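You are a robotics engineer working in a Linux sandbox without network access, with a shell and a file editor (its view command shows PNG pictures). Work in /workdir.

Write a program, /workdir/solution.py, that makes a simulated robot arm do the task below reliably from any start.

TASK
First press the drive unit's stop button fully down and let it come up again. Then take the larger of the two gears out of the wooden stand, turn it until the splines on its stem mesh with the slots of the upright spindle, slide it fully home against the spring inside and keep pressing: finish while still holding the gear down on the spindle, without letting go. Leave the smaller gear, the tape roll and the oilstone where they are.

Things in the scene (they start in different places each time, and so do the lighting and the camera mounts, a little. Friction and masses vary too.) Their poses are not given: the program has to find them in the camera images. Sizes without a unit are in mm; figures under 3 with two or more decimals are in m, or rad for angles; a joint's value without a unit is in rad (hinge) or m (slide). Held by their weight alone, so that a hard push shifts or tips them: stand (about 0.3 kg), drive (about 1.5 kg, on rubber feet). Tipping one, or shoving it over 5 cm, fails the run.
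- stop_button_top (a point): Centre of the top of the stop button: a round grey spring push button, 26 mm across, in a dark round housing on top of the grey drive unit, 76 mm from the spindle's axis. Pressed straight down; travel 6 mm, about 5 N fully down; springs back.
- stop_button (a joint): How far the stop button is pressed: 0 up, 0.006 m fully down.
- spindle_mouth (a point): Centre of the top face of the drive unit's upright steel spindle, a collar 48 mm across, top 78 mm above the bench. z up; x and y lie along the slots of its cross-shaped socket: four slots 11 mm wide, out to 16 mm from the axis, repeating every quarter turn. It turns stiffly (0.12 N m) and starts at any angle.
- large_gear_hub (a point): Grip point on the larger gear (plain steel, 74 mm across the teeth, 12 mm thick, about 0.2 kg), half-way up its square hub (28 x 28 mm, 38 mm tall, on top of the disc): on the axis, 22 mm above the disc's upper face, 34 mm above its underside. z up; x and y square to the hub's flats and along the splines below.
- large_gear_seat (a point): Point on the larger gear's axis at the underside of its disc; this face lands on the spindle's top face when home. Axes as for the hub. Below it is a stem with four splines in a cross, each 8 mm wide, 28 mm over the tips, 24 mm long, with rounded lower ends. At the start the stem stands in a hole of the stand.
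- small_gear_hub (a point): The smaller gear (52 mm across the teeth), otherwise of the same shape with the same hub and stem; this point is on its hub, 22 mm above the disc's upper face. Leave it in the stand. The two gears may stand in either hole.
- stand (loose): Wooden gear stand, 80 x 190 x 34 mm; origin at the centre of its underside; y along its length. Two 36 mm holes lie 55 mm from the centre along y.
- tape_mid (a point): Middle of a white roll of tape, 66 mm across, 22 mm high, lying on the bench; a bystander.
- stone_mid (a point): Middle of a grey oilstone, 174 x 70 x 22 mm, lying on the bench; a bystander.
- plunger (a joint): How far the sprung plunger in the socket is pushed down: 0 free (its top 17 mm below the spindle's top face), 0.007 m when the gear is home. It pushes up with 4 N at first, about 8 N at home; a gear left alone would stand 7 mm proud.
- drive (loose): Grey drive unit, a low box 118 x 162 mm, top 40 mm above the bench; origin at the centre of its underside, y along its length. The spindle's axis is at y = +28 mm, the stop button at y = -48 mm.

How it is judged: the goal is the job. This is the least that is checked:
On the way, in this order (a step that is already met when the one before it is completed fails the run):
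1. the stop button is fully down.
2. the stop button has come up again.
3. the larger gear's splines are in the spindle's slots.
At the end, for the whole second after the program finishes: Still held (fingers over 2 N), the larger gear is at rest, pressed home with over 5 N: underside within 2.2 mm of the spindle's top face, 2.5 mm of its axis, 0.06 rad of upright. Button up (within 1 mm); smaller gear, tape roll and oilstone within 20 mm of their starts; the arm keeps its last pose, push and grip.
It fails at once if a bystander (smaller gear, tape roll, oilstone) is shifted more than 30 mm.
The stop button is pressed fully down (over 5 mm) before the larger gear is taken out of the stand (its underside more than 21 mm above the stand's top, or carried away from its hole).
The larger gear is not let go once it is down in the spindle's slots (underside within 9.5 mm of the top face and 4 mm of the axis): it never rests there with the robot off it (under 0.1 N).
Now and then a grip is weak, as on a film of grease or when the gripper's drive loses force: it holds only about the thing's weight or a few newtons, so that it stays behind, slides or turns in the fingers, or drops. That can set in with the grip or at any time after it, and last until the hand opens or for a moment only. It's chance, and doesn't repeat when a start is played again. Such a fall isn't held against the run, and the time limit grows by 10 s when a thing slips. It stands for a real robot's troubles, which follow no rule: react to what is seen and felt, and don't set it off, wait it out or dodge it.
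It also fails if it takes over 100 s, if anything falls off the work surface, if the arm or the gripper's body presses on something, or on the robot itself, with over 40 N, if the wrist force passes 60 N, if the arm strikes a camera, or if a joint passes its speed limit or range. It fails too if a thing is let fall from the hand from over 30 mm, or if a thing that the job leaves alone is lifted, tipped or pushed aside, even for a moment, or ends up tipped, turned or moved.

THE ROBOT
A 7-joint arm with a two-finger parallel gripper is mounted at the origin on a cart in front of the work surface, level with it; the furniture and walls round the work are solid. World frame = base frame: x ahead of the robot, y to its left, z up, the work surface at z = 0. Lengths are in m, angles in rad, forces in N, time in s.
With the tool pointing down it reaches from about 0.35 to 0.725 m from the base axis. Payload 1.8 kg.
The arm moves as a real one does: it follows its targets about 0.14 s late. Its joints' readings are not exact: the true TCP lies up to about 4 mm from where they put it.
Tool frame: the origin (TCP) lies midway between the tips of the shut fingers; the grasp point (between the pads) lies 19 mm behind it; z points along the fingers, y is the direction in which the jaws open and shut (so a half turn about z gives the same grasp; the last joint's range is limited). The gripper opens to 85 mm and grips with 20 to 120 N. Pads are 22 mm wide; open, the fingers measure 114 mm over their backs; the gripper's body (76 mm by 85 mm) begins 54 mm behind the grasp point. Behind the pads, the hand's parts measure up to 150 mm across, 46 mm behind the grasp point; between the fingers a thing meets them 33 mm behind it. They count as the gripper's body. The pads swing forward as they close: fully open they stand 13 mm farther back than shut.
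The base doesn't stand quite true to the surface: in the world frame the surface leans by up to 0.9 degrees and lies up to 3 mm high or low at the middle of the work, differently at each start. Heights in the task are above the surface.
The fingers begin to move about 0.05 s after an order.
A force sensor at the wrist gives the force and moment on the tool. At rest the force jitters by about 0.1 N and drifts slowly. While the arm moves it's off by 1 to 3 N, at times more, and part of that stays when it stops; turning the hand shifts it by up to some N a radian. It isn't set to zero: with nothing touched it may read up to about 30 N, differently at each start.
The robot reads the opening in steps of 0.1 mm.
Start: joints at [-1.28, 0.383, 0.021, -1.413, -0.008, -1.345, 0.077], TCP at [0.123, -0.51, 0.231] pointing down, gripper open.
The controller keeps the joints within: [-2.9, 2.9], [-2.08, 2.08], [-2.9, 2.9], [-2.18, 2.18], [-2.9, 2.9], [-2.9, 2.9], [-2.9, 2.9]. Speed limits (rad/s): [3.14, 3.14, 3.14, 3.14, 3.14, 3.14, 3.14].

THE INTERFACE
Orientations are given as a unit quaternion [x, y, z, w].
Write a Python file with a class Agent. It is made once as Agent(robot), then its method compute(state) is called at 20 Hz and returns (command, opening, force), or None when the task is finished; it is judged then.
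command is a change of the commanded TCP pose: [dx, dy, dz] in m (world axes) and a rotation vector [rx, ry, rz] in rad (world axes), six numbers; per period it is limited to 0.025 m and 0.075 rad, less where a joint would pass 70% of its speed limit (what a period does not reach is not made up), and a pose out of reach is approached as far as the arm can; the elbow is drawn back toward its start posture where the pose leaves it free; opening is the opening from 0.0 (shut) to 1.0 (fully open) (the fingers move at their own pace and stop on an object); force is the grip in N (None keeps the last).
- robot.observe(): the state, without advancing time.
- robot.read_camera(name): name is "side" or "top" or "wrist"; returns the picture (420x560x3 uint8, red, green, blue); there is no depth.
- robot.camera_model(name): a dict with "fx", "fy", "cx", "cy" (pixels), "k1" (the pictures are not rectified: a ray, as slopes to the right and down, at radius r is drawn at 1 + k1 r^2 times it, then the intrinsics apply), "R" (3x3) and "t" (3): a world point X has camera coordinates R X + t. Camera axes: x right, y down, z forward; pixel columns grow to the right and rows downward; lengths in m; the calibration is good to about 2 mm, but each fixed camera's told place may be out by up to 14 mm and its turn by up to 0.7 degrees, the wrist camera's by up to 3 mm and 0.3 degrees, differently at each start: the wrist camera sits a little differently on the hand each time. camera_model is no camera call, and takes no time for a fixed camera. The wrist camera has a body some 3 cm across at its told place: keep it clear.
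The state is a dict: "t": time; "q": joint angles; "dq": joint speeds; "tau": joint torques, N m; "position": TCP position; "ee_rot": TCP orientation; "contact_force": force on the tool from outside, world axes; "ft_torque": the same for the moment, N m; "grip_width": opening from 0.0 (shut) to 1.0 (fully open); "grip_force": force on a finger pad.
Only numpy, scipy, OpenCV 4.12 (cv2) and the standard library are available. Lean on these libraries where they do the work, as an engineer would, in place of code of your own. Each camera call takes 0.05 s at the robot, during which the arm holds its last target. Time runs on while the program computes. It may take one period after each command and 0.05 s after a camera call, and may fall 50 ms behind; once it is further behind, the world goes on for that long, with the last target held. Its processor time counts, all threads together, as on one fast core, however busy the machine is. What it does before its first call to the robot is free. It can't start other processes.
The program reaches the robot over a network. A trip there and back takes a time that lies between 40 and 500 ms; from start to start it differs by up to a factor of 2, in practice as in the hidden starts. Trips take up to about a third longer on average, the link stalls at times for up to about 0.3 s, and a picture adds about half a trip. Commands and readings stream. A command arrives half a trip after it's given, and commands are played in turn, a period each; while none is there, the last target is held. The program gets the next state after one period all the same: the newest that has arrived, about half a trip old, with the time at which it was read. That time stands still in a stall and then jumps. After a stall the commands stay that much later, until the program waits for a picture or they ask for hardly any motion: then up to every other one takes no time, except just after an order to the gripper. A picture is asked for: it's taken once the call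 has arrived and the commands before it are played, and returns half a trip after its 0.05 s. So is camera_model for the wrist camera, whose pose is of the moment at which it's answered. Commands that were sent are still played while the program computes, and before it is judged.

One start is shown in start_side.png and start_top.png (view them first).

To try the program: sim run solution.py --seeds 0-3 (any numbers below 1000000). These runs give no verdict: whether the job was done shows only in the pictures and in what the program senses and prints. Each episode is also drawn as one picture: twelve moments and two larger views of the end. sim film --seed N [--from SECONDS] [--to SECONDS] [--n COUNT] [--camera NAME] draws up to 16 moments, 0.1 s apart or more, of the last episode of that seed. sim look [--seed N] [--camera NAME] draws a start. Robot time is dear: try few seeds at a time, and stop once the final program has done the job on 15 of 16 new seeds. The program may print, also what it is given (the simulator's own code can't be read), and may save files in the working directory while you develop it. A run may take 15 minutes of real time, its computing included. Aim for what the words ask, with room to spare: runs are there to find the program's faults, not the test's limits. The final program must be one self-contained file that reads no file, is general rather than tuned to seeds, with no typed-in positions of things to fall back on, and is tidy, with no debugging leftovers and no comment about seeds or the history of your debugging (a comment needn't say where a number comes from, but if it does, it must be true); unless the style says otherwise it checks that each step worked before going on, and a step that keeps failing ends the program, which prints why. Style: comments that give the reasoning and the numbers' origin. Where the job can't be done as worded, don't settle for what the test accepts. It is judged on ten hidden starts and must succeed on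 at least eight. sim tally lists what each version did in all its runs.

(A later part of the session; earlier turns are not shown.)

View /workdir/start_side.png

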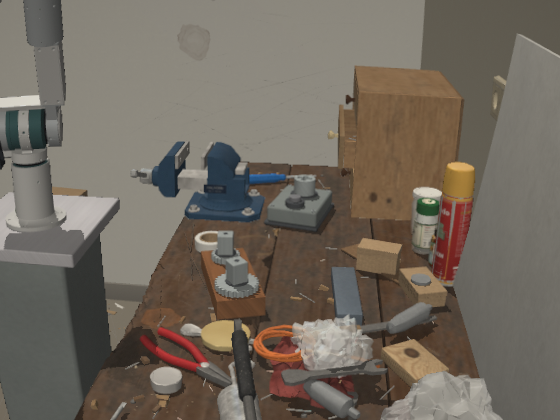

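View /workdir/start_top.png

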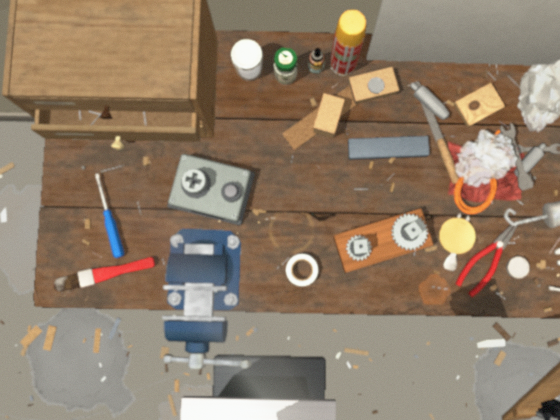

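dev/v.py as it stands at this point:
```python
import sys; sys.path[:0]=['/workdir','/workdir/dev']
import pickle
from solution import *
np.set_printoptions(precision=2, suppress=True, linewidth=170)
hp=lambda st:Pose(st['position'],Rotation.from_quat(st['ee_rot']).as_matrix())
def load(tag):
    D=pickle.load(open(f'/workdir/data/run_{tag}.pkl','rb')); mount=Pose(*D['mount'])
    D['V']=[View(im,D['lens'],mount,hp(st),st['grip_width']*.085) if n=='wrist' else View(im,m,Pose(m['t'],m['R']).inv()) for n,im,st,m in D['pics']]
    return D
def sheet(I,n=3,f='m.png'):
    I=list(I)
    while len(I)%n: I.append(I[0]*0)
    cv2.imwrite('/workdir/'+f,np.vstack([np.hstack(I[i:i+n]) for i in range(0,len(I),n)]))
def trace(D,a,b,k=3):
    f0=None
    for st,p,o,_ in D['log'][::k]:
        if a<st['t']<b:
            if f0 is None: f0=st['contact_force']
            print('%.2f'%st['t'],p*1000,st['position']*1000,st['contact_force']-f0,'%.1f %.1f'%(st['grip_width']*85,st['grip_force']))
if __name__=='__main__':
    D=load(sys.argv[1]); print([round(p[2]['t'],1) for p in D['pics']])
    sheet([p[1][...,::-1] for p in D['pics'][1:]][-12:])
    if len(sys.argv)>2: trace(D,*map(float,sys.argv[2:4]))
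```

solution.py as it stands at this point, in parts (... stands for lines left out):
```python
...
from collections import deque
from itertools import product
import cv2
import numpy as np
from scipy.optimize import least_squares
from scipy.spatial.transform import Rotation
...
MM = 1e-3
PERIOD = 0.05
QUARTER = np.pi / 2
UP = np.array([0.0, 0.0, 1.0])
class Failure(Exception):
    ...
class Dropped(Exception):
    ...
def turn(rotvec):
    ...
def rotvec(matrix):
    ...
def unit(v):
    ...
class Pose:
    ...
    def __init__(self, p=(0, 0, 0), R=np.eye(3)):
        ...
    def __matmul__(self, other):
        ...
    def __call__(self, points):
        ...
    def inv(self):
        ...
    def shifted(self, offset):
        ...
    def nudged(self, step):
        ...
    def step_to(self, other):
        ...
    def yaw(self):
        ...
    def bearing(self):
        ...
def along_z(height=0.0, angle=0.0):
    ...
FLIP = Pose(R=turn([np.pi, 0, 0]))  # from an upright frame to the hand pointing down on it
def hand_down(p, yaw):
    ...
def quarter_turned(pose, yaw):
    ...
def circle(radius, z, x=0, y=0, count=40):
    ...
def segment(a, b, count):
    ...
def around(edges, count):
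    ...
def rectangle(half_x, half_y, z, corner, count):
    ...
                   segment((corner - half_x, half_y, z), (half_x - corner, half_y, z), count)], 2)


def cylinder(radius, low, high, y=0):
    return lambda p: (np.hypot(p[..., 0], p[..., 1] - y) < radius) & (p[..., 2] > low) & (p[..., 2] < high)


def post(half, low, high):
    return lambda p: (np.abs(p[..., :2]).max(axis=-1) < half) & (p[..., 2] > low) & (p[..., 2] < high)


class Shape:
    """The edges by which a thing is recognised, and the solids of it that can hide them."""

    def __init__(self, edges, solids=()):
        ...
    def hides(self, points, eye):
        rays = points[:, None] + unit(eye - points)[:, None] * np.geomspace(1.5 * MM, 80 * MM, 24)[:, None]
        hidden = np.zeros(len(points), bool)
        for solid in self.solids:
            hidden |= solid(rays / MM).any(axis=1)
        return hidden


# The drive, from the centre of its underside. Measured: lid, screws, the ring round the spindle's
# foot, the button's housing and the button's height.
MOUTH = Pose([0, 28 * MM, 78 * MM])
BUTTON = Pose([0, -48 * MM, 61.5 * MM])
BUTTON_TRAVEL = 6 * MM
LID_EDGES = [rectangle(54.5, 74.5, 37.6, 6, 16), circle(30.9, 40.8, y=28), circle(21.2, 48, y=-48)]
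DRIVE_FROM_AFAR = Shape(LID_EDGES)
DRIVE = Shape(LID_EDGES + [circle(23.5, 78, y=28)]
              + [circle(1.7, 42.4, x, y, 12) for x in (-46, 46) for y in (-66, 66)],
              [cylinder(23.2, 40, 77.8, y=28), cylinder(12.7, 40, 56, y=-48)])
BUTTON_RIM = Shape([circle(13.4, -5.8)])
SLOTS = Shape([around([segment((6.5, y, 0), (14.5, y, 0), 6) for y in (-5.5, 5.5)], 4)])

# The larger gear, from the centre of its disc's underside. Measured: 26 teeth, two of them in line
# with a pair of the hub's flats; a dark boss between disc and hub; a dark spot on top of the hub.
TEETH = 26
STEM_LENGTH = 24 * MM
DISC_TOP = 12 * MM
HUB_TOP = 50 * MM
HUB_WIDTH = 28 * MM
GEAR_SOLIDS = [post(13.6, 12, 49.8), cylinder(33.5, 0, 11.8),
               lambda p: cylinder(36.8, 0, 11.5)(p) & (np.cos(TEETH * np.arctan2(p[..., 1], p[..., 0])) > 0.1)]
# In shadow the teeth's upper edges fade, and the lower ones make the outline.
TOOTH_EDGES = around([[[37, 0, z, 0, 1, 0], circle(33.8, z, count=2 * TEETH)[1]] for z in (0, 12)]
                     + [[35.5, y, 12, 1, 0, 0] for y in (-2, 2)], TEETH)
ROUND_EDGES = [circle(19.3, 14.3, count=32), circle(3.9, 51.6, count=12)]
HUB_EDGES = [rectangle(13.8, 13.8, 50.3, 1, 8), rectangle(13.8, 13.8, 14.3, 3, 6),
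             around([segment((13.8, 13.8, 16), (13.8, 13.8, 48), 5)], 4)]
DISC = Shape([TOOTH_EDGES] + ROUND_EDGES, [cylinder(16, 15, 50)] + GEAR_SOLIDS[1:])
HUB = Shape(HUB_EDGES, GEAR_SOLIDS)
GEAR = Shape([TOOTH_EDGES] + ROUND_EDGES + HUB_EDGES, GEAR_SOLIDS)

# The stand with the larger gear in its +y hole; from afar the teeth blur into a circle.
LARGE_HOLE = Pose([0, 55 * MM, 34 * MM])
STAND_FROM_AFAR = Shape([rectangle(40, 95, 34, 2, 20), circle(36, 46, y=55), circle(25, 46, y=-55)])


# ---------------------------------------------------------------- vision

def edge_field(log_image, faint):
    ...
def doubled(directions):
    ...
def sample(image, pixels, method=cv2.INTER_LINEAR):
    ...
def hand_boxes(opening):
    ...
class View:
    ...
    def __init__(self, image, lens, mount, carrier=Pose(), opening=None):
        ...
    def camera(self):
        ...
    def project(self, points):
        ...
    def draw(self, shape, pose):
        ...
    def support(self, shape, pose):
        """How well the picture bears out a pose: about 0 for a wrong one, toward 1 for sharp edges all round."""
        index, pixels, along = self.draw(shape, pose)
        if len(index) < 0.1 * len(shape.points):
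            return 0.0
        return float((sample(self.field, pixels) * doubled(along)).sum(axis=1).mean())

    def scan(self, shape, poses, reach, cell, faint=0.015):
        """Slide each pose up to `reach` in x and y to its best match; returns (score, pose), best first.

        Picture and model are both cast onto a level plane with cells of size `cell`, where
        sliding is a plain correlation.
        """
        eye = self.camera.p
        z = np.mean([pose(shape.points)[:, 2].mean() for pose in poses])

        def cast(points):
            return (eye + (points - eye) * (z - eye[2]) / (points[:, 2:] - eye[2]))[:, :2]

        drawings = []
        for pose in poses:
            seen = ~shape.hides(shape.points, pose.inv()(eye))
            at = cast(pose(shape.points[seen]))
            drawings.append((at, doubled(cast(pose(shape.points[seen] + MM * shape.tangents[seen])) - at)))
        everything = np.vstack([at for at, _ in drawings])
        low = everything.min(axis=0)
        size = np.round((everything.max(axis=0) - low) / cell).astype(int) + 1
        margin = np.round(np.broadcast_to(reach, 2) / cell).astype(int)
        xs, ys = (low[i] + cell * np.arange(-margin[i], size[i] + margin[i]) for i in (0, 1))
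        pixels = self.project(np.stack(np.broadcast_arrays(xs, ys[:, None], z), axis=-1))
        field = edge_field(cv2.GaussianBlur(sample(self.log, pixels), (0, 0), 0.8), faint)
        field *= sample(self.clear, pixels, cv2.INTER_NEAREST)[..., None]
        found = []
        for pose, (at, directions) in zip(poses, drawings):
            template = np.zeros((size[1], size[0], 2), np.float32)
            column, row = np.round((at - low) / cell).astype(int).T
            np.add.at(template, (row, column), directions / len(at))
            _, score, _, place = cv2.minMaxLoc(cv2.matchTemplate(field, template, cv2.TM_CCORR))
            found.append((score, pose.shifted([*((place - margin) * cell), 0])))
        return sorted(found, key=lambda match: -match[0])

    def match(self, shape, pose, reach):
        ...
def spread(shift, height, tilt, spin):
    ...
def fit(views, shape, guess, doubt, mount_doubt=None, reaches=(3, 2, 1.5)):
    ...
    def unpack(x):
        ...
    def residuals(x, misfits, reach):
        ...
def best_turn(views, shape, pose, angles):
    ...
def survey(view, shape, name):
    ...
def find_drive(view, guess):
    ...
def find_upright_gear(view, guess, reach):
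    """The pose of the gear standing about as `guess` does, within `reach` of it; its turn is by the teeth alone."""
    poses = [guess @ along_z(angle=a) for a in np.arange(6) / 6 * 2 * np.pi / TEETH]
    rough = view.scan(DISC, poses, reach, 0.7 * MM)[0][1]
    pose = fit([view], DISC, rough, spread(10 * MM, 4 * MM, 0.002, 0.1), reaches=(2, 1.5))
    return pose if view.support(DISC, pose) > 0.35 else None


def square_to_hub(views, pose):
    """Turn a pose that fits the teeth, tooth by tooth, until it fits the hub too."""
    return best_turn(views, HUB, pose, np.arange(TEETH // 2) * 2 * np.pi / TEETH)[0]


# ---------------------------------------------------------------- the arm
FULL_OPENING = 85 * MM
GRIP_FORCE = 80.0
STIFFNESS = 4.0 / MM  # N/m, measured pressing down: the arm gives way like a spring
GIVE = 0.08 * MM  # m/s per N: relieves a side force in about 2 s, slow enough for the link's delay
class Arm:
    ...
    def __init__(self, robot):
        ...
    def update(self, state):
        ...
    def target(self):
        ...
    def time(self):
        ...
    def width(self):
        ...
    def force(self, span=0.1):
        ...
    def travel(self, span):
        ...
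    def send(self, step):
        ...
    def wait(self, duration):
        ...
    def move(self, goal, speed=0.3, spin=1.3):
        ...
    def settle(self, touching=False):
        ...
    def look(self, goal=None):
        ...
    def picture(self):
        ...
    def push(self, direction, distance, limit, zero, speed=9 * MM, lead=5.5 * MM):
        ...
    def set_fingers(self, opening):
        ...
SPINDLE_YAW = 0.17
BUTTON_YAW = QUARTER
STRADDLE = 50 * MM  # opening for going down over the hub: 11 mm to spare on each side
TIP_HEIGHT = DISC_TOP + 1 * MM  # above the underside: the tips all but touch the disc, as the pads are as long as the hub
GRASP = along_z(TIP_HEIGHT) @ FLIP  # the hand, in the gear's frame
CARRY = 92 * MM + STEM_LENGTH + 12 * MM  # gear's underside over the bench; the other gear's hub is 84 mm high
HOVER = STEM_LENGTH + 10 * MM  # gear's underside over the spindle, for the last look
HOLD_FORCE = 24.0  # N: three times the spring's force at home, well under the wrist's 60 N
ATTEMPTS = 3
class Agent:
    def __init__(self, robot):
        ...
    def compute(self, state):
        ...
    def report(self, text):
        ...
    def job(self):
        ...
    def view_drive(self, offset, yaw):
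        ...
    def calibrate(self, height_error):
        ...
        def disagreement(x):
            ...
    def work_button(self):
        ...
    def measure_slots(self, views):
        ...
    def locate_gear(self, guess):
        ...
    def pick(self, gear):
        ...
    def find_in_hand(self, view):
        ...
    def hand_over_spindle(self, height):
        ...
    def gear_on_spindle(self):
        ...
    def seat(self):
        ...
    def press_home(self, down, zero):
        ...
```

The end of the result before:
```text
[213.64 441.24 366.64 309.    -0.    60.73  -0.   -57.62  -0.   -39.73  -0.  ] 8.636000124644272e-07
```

```bash
cd /workdir; cp solution.py dev/v1_simple.py; python3 - <<'E'
s=open('solution.py').read()
def rep(a,b,new):
    global s
    i=s.index(a); j=s.index(b,i) if b else len(s); s=s[:i]+new+s[j:]
s=s.replace('''def post(half, low, high):
    return lambda p: (np.abs(p[..., :2]).max(axis=-1) < half) & (p[..., 2] > low) & (p[..., 2] < high)
''','''def post(half_x, half_y, low, high):
    return lambda p: (abs(p[..., 0]) < half_x) & (abs(p[..., 1]) < half_y) & (p[..., 2] > low) & (p[..., 2] < high)
''')
s=s.replace("GEAR_SOLIDS = [post(13.6, 12, 49.8), cylinder(33.5, 0, 11.8),","GEAR_SOLIDS = [post(13.6, 13.6, 12, 49.8), cylinder(33.5, 0.2, 11.8), post(13.6, 3.6, -22, 0), post(3.6, 13.6, -22, 0),")
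s=s.replace("cylinder(36.8, 0, 11.5)","cylinder(36.8, 0.5, 11.5)")
s=s.replace('''                     + [[35.5, y, 12, 1, 0, 0] for y in (-2, 2)], TEETH)''','''                     + [[35.5, y, 12, 1, 0, 0] for y in (-2, 2)], TEETH)
STEM_EDGES = [around([segment((x, y, -1), (x, y, -19), 4), segment((5, y, 0), (13, y, 0), 3)], 4)
              for x, y in ((14, 4), (14, -4))]''')
s=s.replace("GEAR = Shape([TOOTH_EDGES] + ROUND_EDGES + HUB_EDGES, GEAR_SOLIDS)\n",'''GEAR = Shape([TOOTH_EDGES] + ROUND_EDGES + HUB_EDGES + STEM_EDGES, GEAR_SOLIDS)
# What is the same however the gear is turned about its axis, with the teeth blurred into circles.
GEAR_BLURRED = Shape([circle(35.4, z, count=36) for z in (0, 12)] + ROUND_EDGES,
                     [cylinder(16, 15, 50), cylinder(35, 0.2, 11.8), cylinder(12, -22, 0)])
''')
s=s.replace("def scan(self, shape, poses, reach, cell, faint=0.015):","def scan(self, shape, poses, reach, cell, faint=0.015, blur=0.8):").replace("(0, 0), 0.8), faint)","(0, 0), blur), faint)")
s=s.replace('''def square_to_hub(''','''def find_fallen_gear(view, place):
    """The pose of the gear, lying any way up near `place`; None if it is not in the picture."""
    # The bench is brown, so only the spots that look grey need searching, nearest first.
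    steps = np.arange(-4, 5) * 45 * MM
    spots = np.array(sorted(product(steps, steps, [0]), key=np.linalg.norm)) + [*place[:2], 45 * MM]
    grey = view.clear * (np.ptp(view.log, axis=2) < 0.2) * 1.0
    spots = spots[sample(cv2.blur(grey, (45, 45)), view.project(spots)) > 0.25]
    leanings = [turn(UP * side) @ turn([0, tilt, 0]) for tilt in np.radians(np.arange(0, 181, 18))
                for side in np.linspace(0, 2 * np.pi, 1 + int(19 * np.sin(tilt)), endpoint=False)]
    eye, best = view.camera.p, (0.0, None)
    for spot in spots[:12]:
        for z in (30 * MM, 60 * MM, 90 * MM):  # on the bench, on the stand or the drive, on the spindle
            middle = eye + (spot - eye) * (z - eye[2]) / (spot[2] - eye[2])
            poses = [Pose(middle, R) for R in leanings]
            for score, rough in view.scan(GEAR_BLURRED, poses, 28 * MM, 2 * MM, faint=0.01, blur=1.3)[:2]:
                if score > 0.5:
                    pose = refine_fallen_gear([view], fit([view], GEAR_BLURRED, rough, spread(5 * MM, 10 * MM, 0.1, 0.1), reaches=(5, 4)))
                    best = max(best, (view.support(GEAR, pose), pose), key=lambda match: match[0])
                    print("DBG", spot, z, round(score, 2), pose.p, pose.R[:, 2], round(view.support(GEAR, pose), 2))
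        if best[0] > 0.6:
            break
    return best[1] if best[0] > 0.5 else None


def refine_fallen_gear(views, pose):
    doubt = spread(5 * MM, 10 * MM, 0.1, 0.1)
    pose = best_turn(views, GEAR, pose, np.linspace(0, np.pi, 2 * TEETH, endpoint=False))[0]
    return square_to_hub(views, fit(views, GEAR, pose, doubt, reaches=(3, 2, 2, 1.5)))


def square_to_hub(''')
s=s.replace("HUB = Shape(HUB_EDGES, GEAR_SOLIDS)","HUB = Shape(HUB_EDGES + STEM_EDGES, GEAR_SOLIDS)")
open('solution.py','w').write(s)
E
cat >> dev/v.py <<'E'
def ov(D,i,sh,p,r=70,k=4):
    v=D['V'][i]; px=v.draw(sh,p)[1]; c=np.clip(px.mean(0).astype(int)-r,0,[560-2*r,420-2*r])
    o=cv2.resize(D['pics'][i][1][c[1]:c[1]+2*r,c[0]:c[0]+2*r,::-1],None,fx=k,fy=k,interpolation=cv2.INTER_CUBIC)
    for a in (px-c)*k+(k-1)/2: cv2.circle(o,tuple(np.round(a).astype(int)),1,(0,0,255),-1)
    return o
E
cat > dev/t8.py <<'E'
from v import *
import time
np.set_printoptions(precision=3)
D=load('019704'); O=[]
for i,pl in ((9,[.55,-.1]),(10,[.55,-.1]),(5,[.53,-.2])):
    t=time.time(); g=find_fallen_gear(D['V'][i],np.array(pl)); print(i,time.time()-t)
    if g: O.append(ov(D,i,GEAR,g))
sheet(O)
E
python3 dev/t8.py
```

View /workdir/m.png

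```text
DBG [ 0.505 -0.145  0.045] 0.03 0.69 [ 0.507 -0.172  0.023] [-0.589  0.285 -0.756] 0.09
DBG [ 0.505 -0.145  0.045] 0.03 0.67 [ 0.5   -0.166  0.02 ] [ 0.283 -0.596 -0.752] 0.09
DBG [ 0.505 -0.145  0.045] 0.06 0.7 [ 0.53  -0.151  0.066] [-0.732  0.359 -0.579] 0.2
DBG [ 0.505 -0.145  0.045] 0.06 0.68 [ 0.504 -0.153  0.049] [ 0.256  0.008 -0.967] 0.18
DBG [ 0.505 -0.145  0.045] 0.09 0.65 [ 0.53  -0.143  0.091] [-0.746  0.285 -0.602] 0.24
DBG [ 0.505 -0.145  0.045] 0.09 0.62 [ 0.523 -0.138  0.092] [ 0.273 -0.748 -0.606] 0.14
DBG [ 0.46  -0.1    0.045] 0.03 0.54 [ 0.45  -0.132  0.019] [ 0.953  0.106 -0.283] 0.32
DBG [ 0.46  -0.1    0.045] 0.03 0.53 [ 0.472 -0.073  0.031] [-0.604 -0.743  0.287] 0.2
DBG [ 0.46  -0.1    0.045] 0.06 0.62 [ 0.466 -0.125  0.063] [ 0.951 -0.012 -0.308] 0.24
DBG [ 0.46  -0.1    0.045] 0.06 0.57 [ 0.484 -0.076  0.063] [-0.664 -0.686  0.296] 0.08
DBG [ 0.46  -0.1    0.045] 0.09 0.62 [ 0.473 -0.127  0.085] [ 0.951 -0.01  -0.309] 0.21
DBG [ 0.46  -0.1    0.045] 0.09 0.52 [ 0.495 -0.078  0.089] [-0.654 -0.684  0.323] 0.1
DBG [ 0.55  -0.01   0.045] 0.03 0.77 [ 0.537 -0.013  0.039] [-0.138 -0.321 -0.937] 0.21
DBG [ 0.55  -0.01   0.045] 0.03 0.75 [ 0.538 -0.011  0.035] [ 0.005 -0.015 -1.   ] 0.17
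DBG [ 0.55  -0.01   0.045] 0.06 0.76 [ 0.538 -0.015  0.053] [ 0.07  -0.295 -0.953] 0.14
DBG [ 0.55  -0.01   0.045] 0.06 0.75 [ 0.539 -0.017  0.049] [-0.228 -0.452 -0.863] 0.14
DBG [ 0.55  -0.01   0.045] 0.09 0.63 [ 0.58  -0.003  0.095] [-0.073  0.923  0.378] 0.23
DBG [ 0.55  -0.01   0.045] 0.09 0.57 [ 0.566 -0.003  0.082] [-0.322  0.881  0.346] 0.35
DBG [ 0.505 -0.19   0.045] 0.03 0.67 [ 0.485 -0.187  0.03 ] [-0.93  -0.142  0.339] 0.27
DBG [ 0.505 -0.19   0.045] 0.03 0.65 [ 0.505 -0.175  0.024] [-0.475  0.338 -0.812] 0.17
DBG [ 0.505 -0.19   0.045] 0.06 0.67 [ 0.492 -0.179  0.052] [-0.945 -0.134  0.298] 0.21
DBG [ 0.505 -0.19   0.045] 0.06 0.61 [ 0.524 -0.16   0.054] [-0.577 -0.041 -0.816] 0.11
DBG [ 0.505 -0.19   0.045] 0.09 0.67 [ 0.503 -0.175  0.09 ] [-0.932 -0.139  0.336] 0.15
DBG [ 0.505 -0.19   0.045] 0.09 0.57 [ 0.523 -0.146  0.083] [-0.009 -0.096 -0.995] 0.18
DBG [ 0.505 -0.01   0.045] 0.03 0.58 [ 0.531 -0.006  0.025] [ 0.014 -0.055 -0.998] 0.19
DBG [ 0.505 -0.01   0.045] 0.03 0.58 [ 0.477 -0.004  0.019] [ 0.747 -0.566 -0.349] 0.31
DBG [ 0.505 -0.01   0.045] 0.06 0.71 [ 0.537 -0.014  0.055] [ 0.119 -0.264 -0.957] 0.21
DBG [ 0.505 -0.01   0.045] 0.06 0.68 [ 0.538 -0.017  0.061] [-0.255 -0.282 -0.925] 0.19
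DBG [ 0.505 -0.01   0.045] 0.09 0.58 [0.527 0.003 0.093] [-0.938  0.194  0.287] 0.24
DBG [ 0.505 -0.01   0.045] 0.09 0.52 [ 0.498 -0.016  0.083] [ 0.776 -0.547 -0.314] 0.28
DBG [ 0.415 -0.1    0.045] 0.03 0.67 [ 0.411 -0.085  0.027] [-0.112  0.045 -0.993] 0.22
DBG [ 0.415 -0.1    0.045] 0.03 0.66 [ 0.411 -0.084  0.029] [-0.421 -0.429 -0.799] 0.32
DBG [ 0.415 -0.1    0.045] 0.06 0.61 [ 0.426 -0.079  0.063] [ 0.221  0.079 -0.972] 0.19
DBG [ 0.415 -0.1    0.045] 0.06 0.6 [ 0.425 -0.079  0.052] [ 0.203 -0.168 -0.965] 0.17
DBG [ 0.415 -0.1    0.045] 0.09 0.52 [ 0.442 -0.078  0.093] [ 0.326  0.028 -0.945] 0.14
DBG [0.55  0.035 0.045] 0.03 0.66 [0.524 0.071 0.026] [0.999 0.037 0.022] 0.41
DBG [0.55  0.035 0.045] 0.03 0.57 [0.542 0.067 0.037] [-0.958 -0.279 -0.071] 0.31
DBG [0.55  0.035 0.045] 0.06 0.63 [0.529 0.035 0.063] [ 0.997  0.062 -0.036] 0.37
DBG [0.55  0.035 0.045] 0.06 0.58 [0.574 0.053 0.056] [ 0.472 -0.266 -0.841] 0.25
DBG [0.55  0.035 0.045] 0.09 0.67 [0.528 0.038 0.087] [0.996 0.075 0.043] 0.41
DBG [0.55  0.035 0.045] 0.09 0.62 [0.573 0.03  0.086] [ 0.482 -0.314 -0.818] 0.2
DBG [0.595 0.035 0.045] 0.03 0.68 [0.608 0.039 0.03 ] [ 0.217 -0.934 -0.283] 0.38
DBG [0.595 0.035 0.045] 0.03 0.63 [0.603 0.028 0.022] [-0.361  0.88   0.31 ] 0.37
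DBG [0.595 0.035 0.045] 0.06 0.69 [0.6   0.025 0.06 ] [ 0.193 -0.924 -0.329] 0.55
DBG [0.595 0.035 0.045] 0.06 0.64 [0.576 0.05  0.06 ] [ 0.421 -0.3   -0.856] 0.29
DBG [0.595 0.035 0.045] 0.09 0.71 [0.592 0.013 0.086] [ 0.2   -0.914 -0.353] 0.61
DBG [0.595 0.035 0.045] 0.09 0.61 [0.609 0.042 0.079] [-0.337 -0.48  -0.81 ] 0.15
9 7.624020099639893
DBG [ 0.505 -0.145  0.045] 0.03 0.69 [ 0.507 -0.172  0.024] [-0.597  0.267 -0.756] 0.11
DBG [ 0.505 -0.145  0.045] 0.03 0.67 [ 0.499 -0.165  0.021] [ 0.191 -0.543 -0.817] 0.15
DBG [ 0.505 -0.145  0.045] 0.06 0.7 [ 0.529 -0.152  0.065] [-0.705  0.372 -0.604] 0.21
DBG [ 0.505 -0.145  0.045] 0.06 0.68 [ 0.506 -0.153  0.054] [ 0.344  0.01  -0.939] 0.17
DBG [ 0.505 -0.145  0.045] 0.09 0.65 [ 0.529 -0.143  0.095] [-0.74   0.338 -0.581] 0.2
DBG [ 0.505 -0.145  0.045] 0.09 0.62 [ 0.524 -0.139  0.091] [ 0.242 -0.786 -0.568] 0.1
DBG [ 0.46  -0.1    0.045] 0.03 0.54 [ 0.451 -0.132  0.018] [ 0.946  0.097 -0.309] 0.38
DBG [ 0.46  -0.1    0.045] 0.03 0.53 [ 0.473 -0.073  0.034] [-0.618 -0.742  0.258] 0.22
DBG [ 0.46  -0.1    0.045] 0.06 0.62 [ 0.467 -0.125  0.066] [ 0.95  -0.015 -0.312] 0.22
DBG [ 0.46  -0.1    0.045] 0.06 0.57 [ 0.482 -0.077  0.057] [-0.666 -0.687  0.289] 0.1
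DBG [ 0.46  -0.1    0.045] 0.09 0.62 [ 0.474 -0.125  0.087] [ 0.951 -0.016 -0.309] 0.27
DBG [ 0.46  -0.1    0.045] 0.09 0.52 [ 0.495 -0.078  0.089] [-0.652 -0.698  0.296] 0.11
DBG [ 0.55  -0.01   0.045] 0.03 0.77 [ 0.537 -0.013  0.039] [-0.136 -0.323 -0.937] 0.2
DBG [ 0.55  -0.01   0.045] 0.03 0.75 [ 0.538 -0.012  0.036] [-0.009 -0.054 -0.999] 0.16
DBG [ 0.55  -0.01   0.045] 0.06 0.76 [ 0.537 -0.014  0.05 ] [ 0.108 -0.228 -0.968] 0.21
DBG [ 0.55  -0.01   0.045] 0.06 0.76 [ 0.538 -0.019  0.047] [-0.016 -0.506 -0.862] 0.11
DBG [ 0.55  -0.01   0.045] 0.09 0.63 [0.579 0.002 0.082] [-0.07   0.929  0.363] 0.24
DBG [ 0.55  -0.01   0.045] 0.09 0.57 [ 0.567 -0.008  0.089] [-0.362  0.873  0.327] 0.35
DBG [ 0.505 -0.19   0.045] 0.03 0.67 [ 0.485 -0.188  0.03 ] [-0.931 -0.139  0.338] 0.26
DBG [ 0.505 -0.19   0.045] 0.03 0.65 [ 0.507 -0.174  0.027] [-0.488  0.349 -0.8  ] 0.15
DBG [ 0.505 -0.19   0.045] 0.06 0.67 [ 0.493 -0.178  0.058] [-0.942 -0.15   0.299] 0.2
DBG [ 0.505 -0.19   0.045] 0.06 0.61 [ 0.525 -0.158  0.057] [-0.589 -0.027 -0.808] 0.14
DBG [ 0.505 -0.19   0.045] 0.09 0.67 [ 0.505 -0.173  0.095] [-0.934 -0.119  0.338] 0.24
DBG [ 0.505 -0.19   0.045] 0.09 0.58 [ 0.511 -0.145  0.093] [ 0.458  0.317 -0.831] 0.16
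DBG [ 0.505 -0.01   0.045] 0.03 0.58 [ 0.531 -0.006  0.025] [ 0.012 -0.048 -0.999] 0.2
DBG [ 0.505 -0.01   0.045] 0.03 0.58 [ 0.48  -0.006  0.028] [ 0.748 -0.569 -0.342] 0.25
DBG [ 0.505 -0.01   0.045] 0.06 0.71 [ 0.536 -0.014  0.053] [ 0.107 -0.265 -0.958] 0.21
DBG [ 0.505 -0.01   0.045] 0.06 0.68 [ 0.538 -0.017  0.062] [-0.247 -0.279 -0.928] 0.19
DBG [ 0.505 -0.01   0.045] 0.09 0.58 [0.527 0.002 0.094] [-0.942  0.186  0.279] 0.23
DBG [ 0.505 -0.01   0.045] 0.09 0.52 [ 0.499 -0.018  0.089] [ 0.766 -0.571 -0.297] 0.18
DBG [ 0.415 -0.1    0.045] 0.03 0.67 [ 0.41  -0.086  0.025] [-0.134  0.036 -0.99 ] 0.18
DBG [ 0.415 -0.1    0.045] 0.03 0.66 [ 0.415 -0.083  0.033] [-0.38  -0.414 -0.827] 0.33
DBG [ 0.415 -0.1    0.045] 0.06 0.61 [ 0.425 -0.079  0.062] [ 0.212  0.08  -0.974] 0.2
DBG [ 0.415 -0.1    0.045] 0.06 0.6 [ 0.425 -0.08   0.048] [ 0.131 -0.211 -0.969] 0.17
DBG [ 0.415 -0.1    0.045] 0.09 0.52 [ 0.442 -0.078  0.089] [ 0.276  0.104 -0.955] 0.18
DBG [0.55  0.035 0.045] 0.03 0.66 [0.524 0.072 0.025] [0.999 0.04  0.029] 0.43
DBG [0.55  0.035 0.045] 0.03 0.57 [0.542 0.067 0.037] [-0.958 -0.281 -0.066] 0.29
DBG [0.55  0.035 0.045] 0.06 0.63 [0.529 0.036 0.062] [ 0.999  0.039 -0.025] 0.36
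DBG [0.55  0.035 0.045] 0.06 0.58 [0.575 0.051 0.058] [ 0.488 -0.317 -0.813] 0.27
DBG [0.55  0.035 0.045] 0.09 0.67 [0.527 0.039 0.088] [0.997 0.075 0.028] 0.41
DBG [0.55  0.035 0.045] 0.09 0.62 [0.572 0.031 0.085] [ 0.498 -0.275 -0.823] 0.2
DBG [0.595 0.035 0.045] 0.03 0.68 [0.607 0.04  0.027] [ 0.246 -0.927 -0.282] 0.34
DBG [0.595 0.035 0.045] 0.03 0.63 [0.601 0.027 0.021] [-0.336  0.882  0.33 ] 0.35
DBG [0.595 0.035 0.045] 0.06 0.69 [0.598 0.023 0.065] [ 0.194 -0.921 -0.339] 0.58
DBG [0.595 0.035 0.045] 0.06 0.64 [0.575 0.048 0.063] [ 0.465 -0.307 -0.83 ] 0.27
DBG [0.595 0.035 0.045] 0.09 0.71 [0.59  0.011 0.087] [ 0.221 -0.913 -0.344] 0.46
DBG [0.595 0.035 0.045] 0.09 0.61 [0.608 0.042 0.082] [-0.302 -0.462 -0.834] 0.17
DBG [0.64  0.035 0.045] 0.03 0.7 [0.615 0.03  0.033] [-0.361  0.87   0.335] 0.39
DBG [0.64  0.035 0.045] 0.03 0.68 [0.619 0.042 0.031] [ 0.241 -0.915 -0.324] 0.4
DBG [0.64  0.035 0.045] 0.06 0.73 [0.607 0.028 0.059] [ 0.248 -0.899 -0.361] 0.41
DBG [0.64  0.035 0.045] 0.06 0.62 [0.611 0.018 0.061] [-0.348  0.866  0.359] 0.35
DBG [0.64  0.035 0.045] 0.09 0.75 [0.596 0.012 0.091] [ 0.236 -0.92  -0.313] 0.39
DBG [0.64  0.035 0.045] 0.09 0.57 [0.648 0.04  0.086] [-0.954 -0.158 -0.253] 0.06
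DBG [0.55  0.08  0.045] 0.03 0.71 [0.52  0.09  0.026] [0.999 0.049 0.013] 0.45
DBG [0.55  0.08  0.045] 0.03 0.63 [0.54  0.109 0.031] [-0.995 -0.095  0.038] 0.59
DBG [0.55  0.08  0.045] 0.06 0.7 [0.523 0.064 0.065] [0.996 0.065 0.054] 0.42
DBG [0.55  0.08  0.045] 0.06 0.69 [0.546 0.076 0.057] [-0.999 -0.025  0.023] 0.34
DBG [0.55  0.08  0.045] 0.09 0.72 [0.549 0.054 0.097] [-0.997  0.017  0.078] 0.33
DBG [0.55  0.08  0.045] 0.09 0.69 [0.522 0.047 0.085] [ 0.999  0.048 -0.016] 0.37
DBG [0.595 0.08  0.045] 0.03 0.56 [0.613 0.081 0.035] [ 0.273  0.451 -0.85 ] 0.22
DBG [0.595 0.08  0.045] 0.03 0.55 [0.611 0.077 0.027] [-0.035 -0.273 -0.961] 0.25
DBG [0.595 0.08  0.045] 0.06 0.64 [0.573 0.047 0.064] [ 0.517 -0.331 -0.789] 0.26
DBG [0.595 0.08  0.045] 0.06 0.62 [0.61  0.06  0.058] [ 0.075 -0.321 -0.944] 0.27
DBG [0.595 0.08  0.045] 0.09 0.6 [0.608 0.043 0.077] [-0.121 -0.345 -0.931] 0.26
DBG [0.595 0.08  0.045] 0.09 0.58 [0.572 0.039 0.084] [ 0.185 -0.318 -0.93 ] 0.22
DBG [0.64  0.08  0.045] 0.03 0.65 [0.661 0.106 0.028] [-0.933 -0.107 -0.343] 0.27
DBG [0.64  0.08  0.045] 0.03 0.53 [0.614 0.082 0.037] [ 0.119  0.302 -0.946] 0.23
DBG [0.64  0.08  0.045] 0.06 0.61 [0.645 0.096 0.064] [-0.92  -0.171 -0.354] 0.26
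DBG [0.64  0.08  0.045] 0.06 0.6 [0.608 0.059 0.059] [ 0.159 -0.27  -0.95 ] 0.28
DBG [0.64  0.08  0.045] 0.09 0.69 [0.638 0.069 0.089] [-0.939 -0.127 -0.318] 0.15
DBG [0.64  0.08  0.045] 0.09 0.6 [0.647 0.061 0.092] [0.575 0.573 0.584] 0.02
10 11.66879677772522
DBG [ 0.53  -0.245  0.045] 0.03 0.82 [ 0.514 -0.267  0.038] [-0.05   0.037 -0.998] 0.13
DBG [ 0.53  -0.245  0.045] 0.03 0.82 [ 0.514 -0.266  0.035] [-0.107  0.195 -0.975] 0.17
DBG [ 0.53  -0.245  0.045] 0.06 0.85 [ 0.518 -0.27   0.054] [-0.132 -0.193 -0.972] 0.27
DBG [ 0.53  -0.245  0.045] 0.06 0.85 [ 0.518 -0.272  0.052] [-0.089  0.052 -0.995] 0.34
DBG [ 0.53  -0.245  0.045] 0.09 0.65 [ 0.527 -0.278  0.091] [ 0.357 -0.06  -0.932] 0.22
DBG [ 0.53  -0.245  0.045] 0.09 0.64 [ 0.529 -0.277  0.091] [ 0.162 -0.318 -0.934] 0.09
DBG [ 0.485 -0.245  0.045] 0.03 0.78 [ 0.463 -0.214  0.044] [ 0.938  0.011 -0.346] 0.42
DBG [ 0.485 -0.245  0.045] 0.03 0.71 [ 0.511 -0.266  0.036] [ 0.019  0.062 -0.998] 0.11
DBG [ 0.485 -0.245  0.045] 0.06 0.85 [ 0.517 -0.27   0.05 ] [-0.064 -0.038 -0.997] 0.54
DBG [ 0.485 -0.245  0.045] 0.06 0.83 [ 0.517 -0.269  0.051] [ 0.046 -0.088 -0.995] 0.4
DBG [ 0.485 -0.245  0.045] 0.09 0.77 [ 0.486 -0.267  0.092] [ 0.938  0.023 -0.346] 0.25
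DBG [ 0.485 -0.245  0.045] 0.09 0.59 [ 0.527 -0.281  0.088] [ 0.315  0.026 -0.949] 0.15
DBG [ 0.53  -0.29   0.045] 0.03 0.81 [ 0.515 -0.268  0.042] [ 0.002  0.054 -0.999] 0.11
DBG [ 0.53  -0.29   0.045] 0.03 0.8 [ 0.512 -0.268  0.034] [-0.277  0.081 -0.958] 0.19
DBG [ 0.53  -0.29   0.045] 0.06 0.87 [ 0.524 -0.272  0.065] [-0.11  -0.268 -0.957] 0.16
DBG [ 0.53  -0.29   0.045] 0.06 0.86 [ 0.517 -0.269  0.051] [ 0.048 -0.086 -0.995] 0.4
DBG [ 0.53  -0.29   0.045] 0.09 0.64 [ 0.529 -0.276  0.086] [ 0.128 -0.249 -0.96 ] 0.12
DBG [ 0.53  -0.29   0.045] 0.09 0.64 [ 0.537 -0.28   0.086] [-0.378 -0.541 -0.751] 0.06
DBG [ 0.485 -0.29   0.045] 0.03 0.73 [ 0.461 -0.261  0.031] [ 0.917  0.02  -0.4  ] 0.5
DBG [ 0.485 -0.29   0.045] 0.03 0.67 [ 0.503 -0.266  0.036] [ 0.35  -0.016 -0.937] 0.09
DBG [ 0.485 -0.29   0.045] 0.06 0.84 [ 0.519 -0.272  0.056] [-0.046  0.008 -0.999] 0.3
DBG [ 0.485 -0.29   0.045] 0.06 0.84 [ 0.518 -0.271  0.061] [ 0.13  -0.18  -0.975] 0.31
DBG [ 0.485 -0.29   0.045] 0.09 0.75 [ 0.487 -0.274  0.095] [ 0.939  0.004 -0.344] 0.33
DBG [ 0.485 -0.29   0.045] 0.09 0.62 [ 0.525 -0.279  0.092] [ 0.14  -0.274 -0.951] 0.12
DBG [ 0.665 -0.2    0.045] 0.03 0.65 [ 0.651 -0.213  0.029] [-0.738 -0.337 -0.585] 0.19
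DBG [ 0.665 -0.2    0.045] 0.03 0.63 [ 0.677 -0.211  0.028] [0.738 0.325 0.591] 0.17
DBG [ 0.665 -0.2    0.045] 0.06 0.65 [ 0.686 -0.229  0.063] [0.741 0.322 0.589] 0.13
DBG [ 0.665 -0.2    0.045] 0.06 0.63 [ 0.683 -0.213  0.065] [-0.928 -0.147 -0.341] 0.27
DBG [ 0.665 -0.2    0.045] 0.09 0.74 [ 0.665 -0.256  0.094] [0.753 0.321 0.575] 0.19
DBG [ 0.665 -0.2    0.045] 0.09 0.59 [ 0.669 -0.224  0.087] [-0.942 -0.183 -0.28 ] 0.17
DBG [ 0.665 -0.245  0.045] 0.03 0.62 [ 0.644 -0.25   0.033] [0.773 0.307 0.556] 0.26
DBG [ 0.665 -0.245  0.045] 0.03 0.55 [ 0.657 -0.263  0.034] [-0.948  0.174 -0.265] 0.22
DBG [ 0.665 -0.245  0.045] 0.06 0.71 [ 0.634 -0.274  0.059] [0.736 0.324 0.595] 0.15
DBG [ 0.665 -0.245  0.045] 0.06 0.6 [ 0.687 -0.225  0.056] [-0.947 -0.166 -0.275] 0.25
DBG [ 0.665 -0.245  0.045] 0.09 0.77 [ 0.624 -0.284  0.089] [0.764 0.298 0.573] 0.18
DBG [ 0.665 -0.245  0.045] 0.09 0.65 [ 0.671 -0.235  0.089] [-0.944 -0.133 -0.302] 0.12
DBG [ 0.665 -0.29   0.045] 0.03 0.58 [ 0.668 -0.258  0.028] [-0.927 -0.168 -0.334] 0.32
DBG [ 0.665 -0.29   0.045] 0.03 0.55 [ 0.652 -0.277  0.025] [ 0.807 -0.022  0.59 ] 0.14
DBG [ 0.665 -0.29   0.045] 0.06 0.59 [ 0.661 -0.264  0.056] [-0.937 -0.168 -0.305] 0.24
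DBG [ 0.665 -0.29   0.045] 0.06 0.58 [ 0.636 -0.277  0.06 ] [0.733 0.299 0.611] 0.15
DBG [ 0.665 -0.29   0.045] 0.09 0.63 [ 0.653 -0.282  0.085] [-0.943 -0.143 -0.3  ] 0.22
DBG [ 0.665 -0.29   0.045] 0.09 0.61 [ 0.622 -0.28   0.09 ] [0.735 0.318 0.598] 0.19
5 6.931957721710205
/workdir/solution.py:312: RuntimeWarning: divide by zero encountered in divide
  contrast = here / profile[:, 3:-3].mean(axis=2)
```

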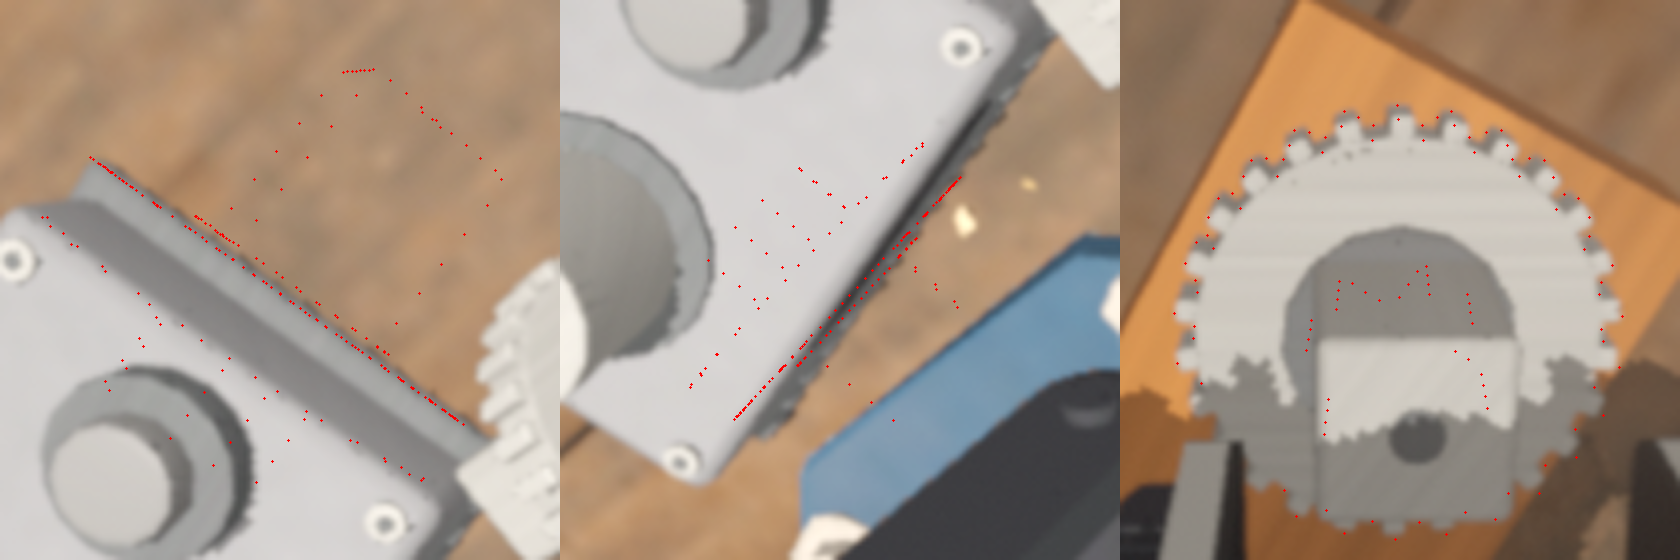

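```bash
cd /workdir; python3 - <<'E'
s=open('solution.py').read()
def rep(a,b,new):
    global s
    i=s.index(a); j=s.index(b,i) if b else len(s); s=s[:i]+new+s[j:]
rep("# What is the same however","# The stand with",'''# For a gear lying at an unknown angle: first with the teeth blurred into circles, then with their flanks.
GEAR_BLURRED = Shape([circle(35.4, z, count=36) for z in (0, 12)] + ROUND_EDGES + HUB_EDGES + STEM_EDGES, GEAR_SOLIDS)
GEAR_LYING = Shape([TOOTH_EDGES, around([[37, y, 6, 0, 0, 1] for y in (-2, 2)], TEETH)]
                   + ROUND_EDGES + HUB_EDGES + STEM_EDGES, GEAR_SOLIDS)

''')
s=s.replace("GEAR = Shape([TOOTH_EDGES] + ROUND_EDGES + HUB_EDGES + STEM_EDGES,","GEAR = Shape([TOOTH_EDGES] + ROUND_EDGES + HUB_EDGES,")
s=s.replace("contrast = here / profile[:, 3:-3].mean(axis=2)","contrast = here / np.maximum(profile[:, 3:-3].mean(axis=2), 1)")
rep("def find_fallen_gear","def square_to_hub",'''def resting_poses(floor):
    """The ways in which the gear can lie on a flat `floor`, and some near them, for when it leans on something."""
    poses = []
    # On its stem; on rim and one or two splines; on rim and hub; on its hub.
    for tilt, spin in ((0, 0), (0, 30), (0, 60), (25, 45), (43, 0), (43, 45), (60, 45), (103, 0), (121, 0), (140, 0),
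                       (180, 0), (180, 30), (180, 60)):
        lying = Pose(R=turn([0, np.radians(tilt), 0])) @ along_z(angle=np.radians(spin))
        lying = lying.shifted(UP * (-lying(GEAR_BLURRED.points)[:, 2].min()))
        poses += [floor @ along_z(angle=side) @ lying for side in np.radians(np.arange(0, 360 if tilt % 180 else 1, 15))]
    return poses


def find_fallen_gear(view, bench, place):
    """The pose of the gear, lying any way up on the bench, the stand or the drive near `place`; or None."""
    # The bench is brown and the gear is grey, so only grey spots need searching, nearest first.
    grey = (np.ptp(view.log, axis=2) < 0.2).astype(np.float32)
    steps = np.arange(-3, 4) * 60 * MM
    spots = bench(np.array(sorted(product(steps, steps, [45 * MM]), key=np.linalg.norm)) + [*bench.inv()(place)[:2], 0])
    spots = spots[sample(cv2.blur(grey * view.clear, (55, 55)), view.project(spots)) > 0.2]
    grey = cv2.dilate(grey, np.ones((5, 5)))

    def merit(score, pose):
        return score - (1 - sample(grey, view.project(pose(GEAR_BLURRED.points))).mean())

    best = (0.0, None)
    for spot in spots[:10]:
        found = []
        for floor in (0, 37 * MM):
            poses = resting_poses(Pose(spot + UP * (floor - 45 * MM), bench.R))
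            found += view.scan(GEAR_BLURRED, poses, 40 * MM, 2 * MM, faint=0.01, blur=1.1)
        for score, rough in sorted(found, key=lambda match: -merit(*match))[:3]:
            if merit(score, rough) > 0.3:
                pose = refine_fallen_gear([view], rough)
                best = max(best, (merit(view.support(GEAR_LYING, pose), pose), pose), key=lambda match: match[0])
                print("DBG", spot, round(merit(score, rough), 2), rough.R[:, 2], pose.p, pose.R[:, 2], round(merit(view.support(GEAR_LYING, pose), pose), 2))
        if best[0] > 0.55:
            break
    return best[1] if best[0] > 0.4 else None


def refine_fallen_gear(views, pose):
    doubt = spread(5 * MM, 10 * MM, 0.1, 0.1)
    pose = fit(views, GEAR_BLURRED, pose, doubt, reaches=(5, 3))
    # The teeth repeat only every half turn, so both pairs of the hub's flats have to be tried.
    angles = np.add.outer([0, QUARTER], np.arange(-0.24, 0.25, 0.04)).ravel()
    pose = max((pose @ along_z(angle=a) for a in angles), key=lambda p: sum(view.support(GEAR_LYING, p) for view in views))
    return fit(views, GEAR_LYING, pose, doubt, reaches=(3, 2, 1.5))


''')
open('solution.py','w').write(s)
E
cat > dev/t8.py <<'E'
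from v import *
import time
np.set_printoptions(precision=3)
D=load('019704'); O=[]; dr=Pose(*D['drive'])
for i,pl in ((9,[.55,-.1,0]),(10,[.55,-.1,0]),(5,[.53,-.2,0])):
    t=time.time(); g=find_fallen_gear(D['V'][i],dr,np.array(pl)); print(i,time.time()-t)
    if g: O.append(ov(D,i,GEAR_LYING,g))
sheet(O)
E
python3 dev/t8.py
```

View /workdir/m.png

```text
DBG [ 0.538 -0.041  0.047] 0.62 [ 0.037  0.856 -0.516] [ 0.535 -0.023  0.034] [ 0.062  0.885 -0.461] 0.57
DBG [ 0.538 -0.041  0.047] 0.41 [ 0.026  0.642 -0.767] [ 0.535 -0.025  0.044] [ 0.05   0.647 -0.761] 0.18
DBG [ 0.538 -0.041  0.047] 0.39 [ 0.258  0.816 -0.517] [ 0.535 -0.025  0.047] [ 0.223  0.806 -0.548] 0.13
9 0.8058502674102783
DBG [ 0.538 -0.041  0.047] 0.61 [ 0.037  0.856 -0.516] [ 0.535 -0.023  0.034] [ 0.063  0.885 -0.461] 0.58
DBG [ 0.538 -0.041  0.047] 0.42 [ 0.026  0.642 -0.767] [ 0.536 -0.021  0.048] [ 0.031  0.639 -0.768] 0.09
DBG [ 0.538 -0.041  0.047] 0.39 [ 0.258  0.816 -0.517] [ 0.536 -0.025  0.048] [ 0.207  0.822 -0.531] 0.11
10 0.7853505611419678
DBG [ 0.543 -0.259  0.047] 0.56 [ 0.191  0.612 -0.768] [ 0.515 -0.274  0.048] [ 0.199  0.594 -0.779] 0.1
DBG [ 0.543 -0.259  0.047] 0.51 [ 0.471  0.432 -0.769] [ 0.514 -0.275  0.048] [ 0.464  0.472 -0.749] 0.15
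DBG [ 0.543 -0.259  0.047] 0.49 [0.007 0.    1.   ] [ 0.517 -0.27   0.036] [ 0.011 -0.001  1.   ] 0.72
5 0.7907121181488037
```

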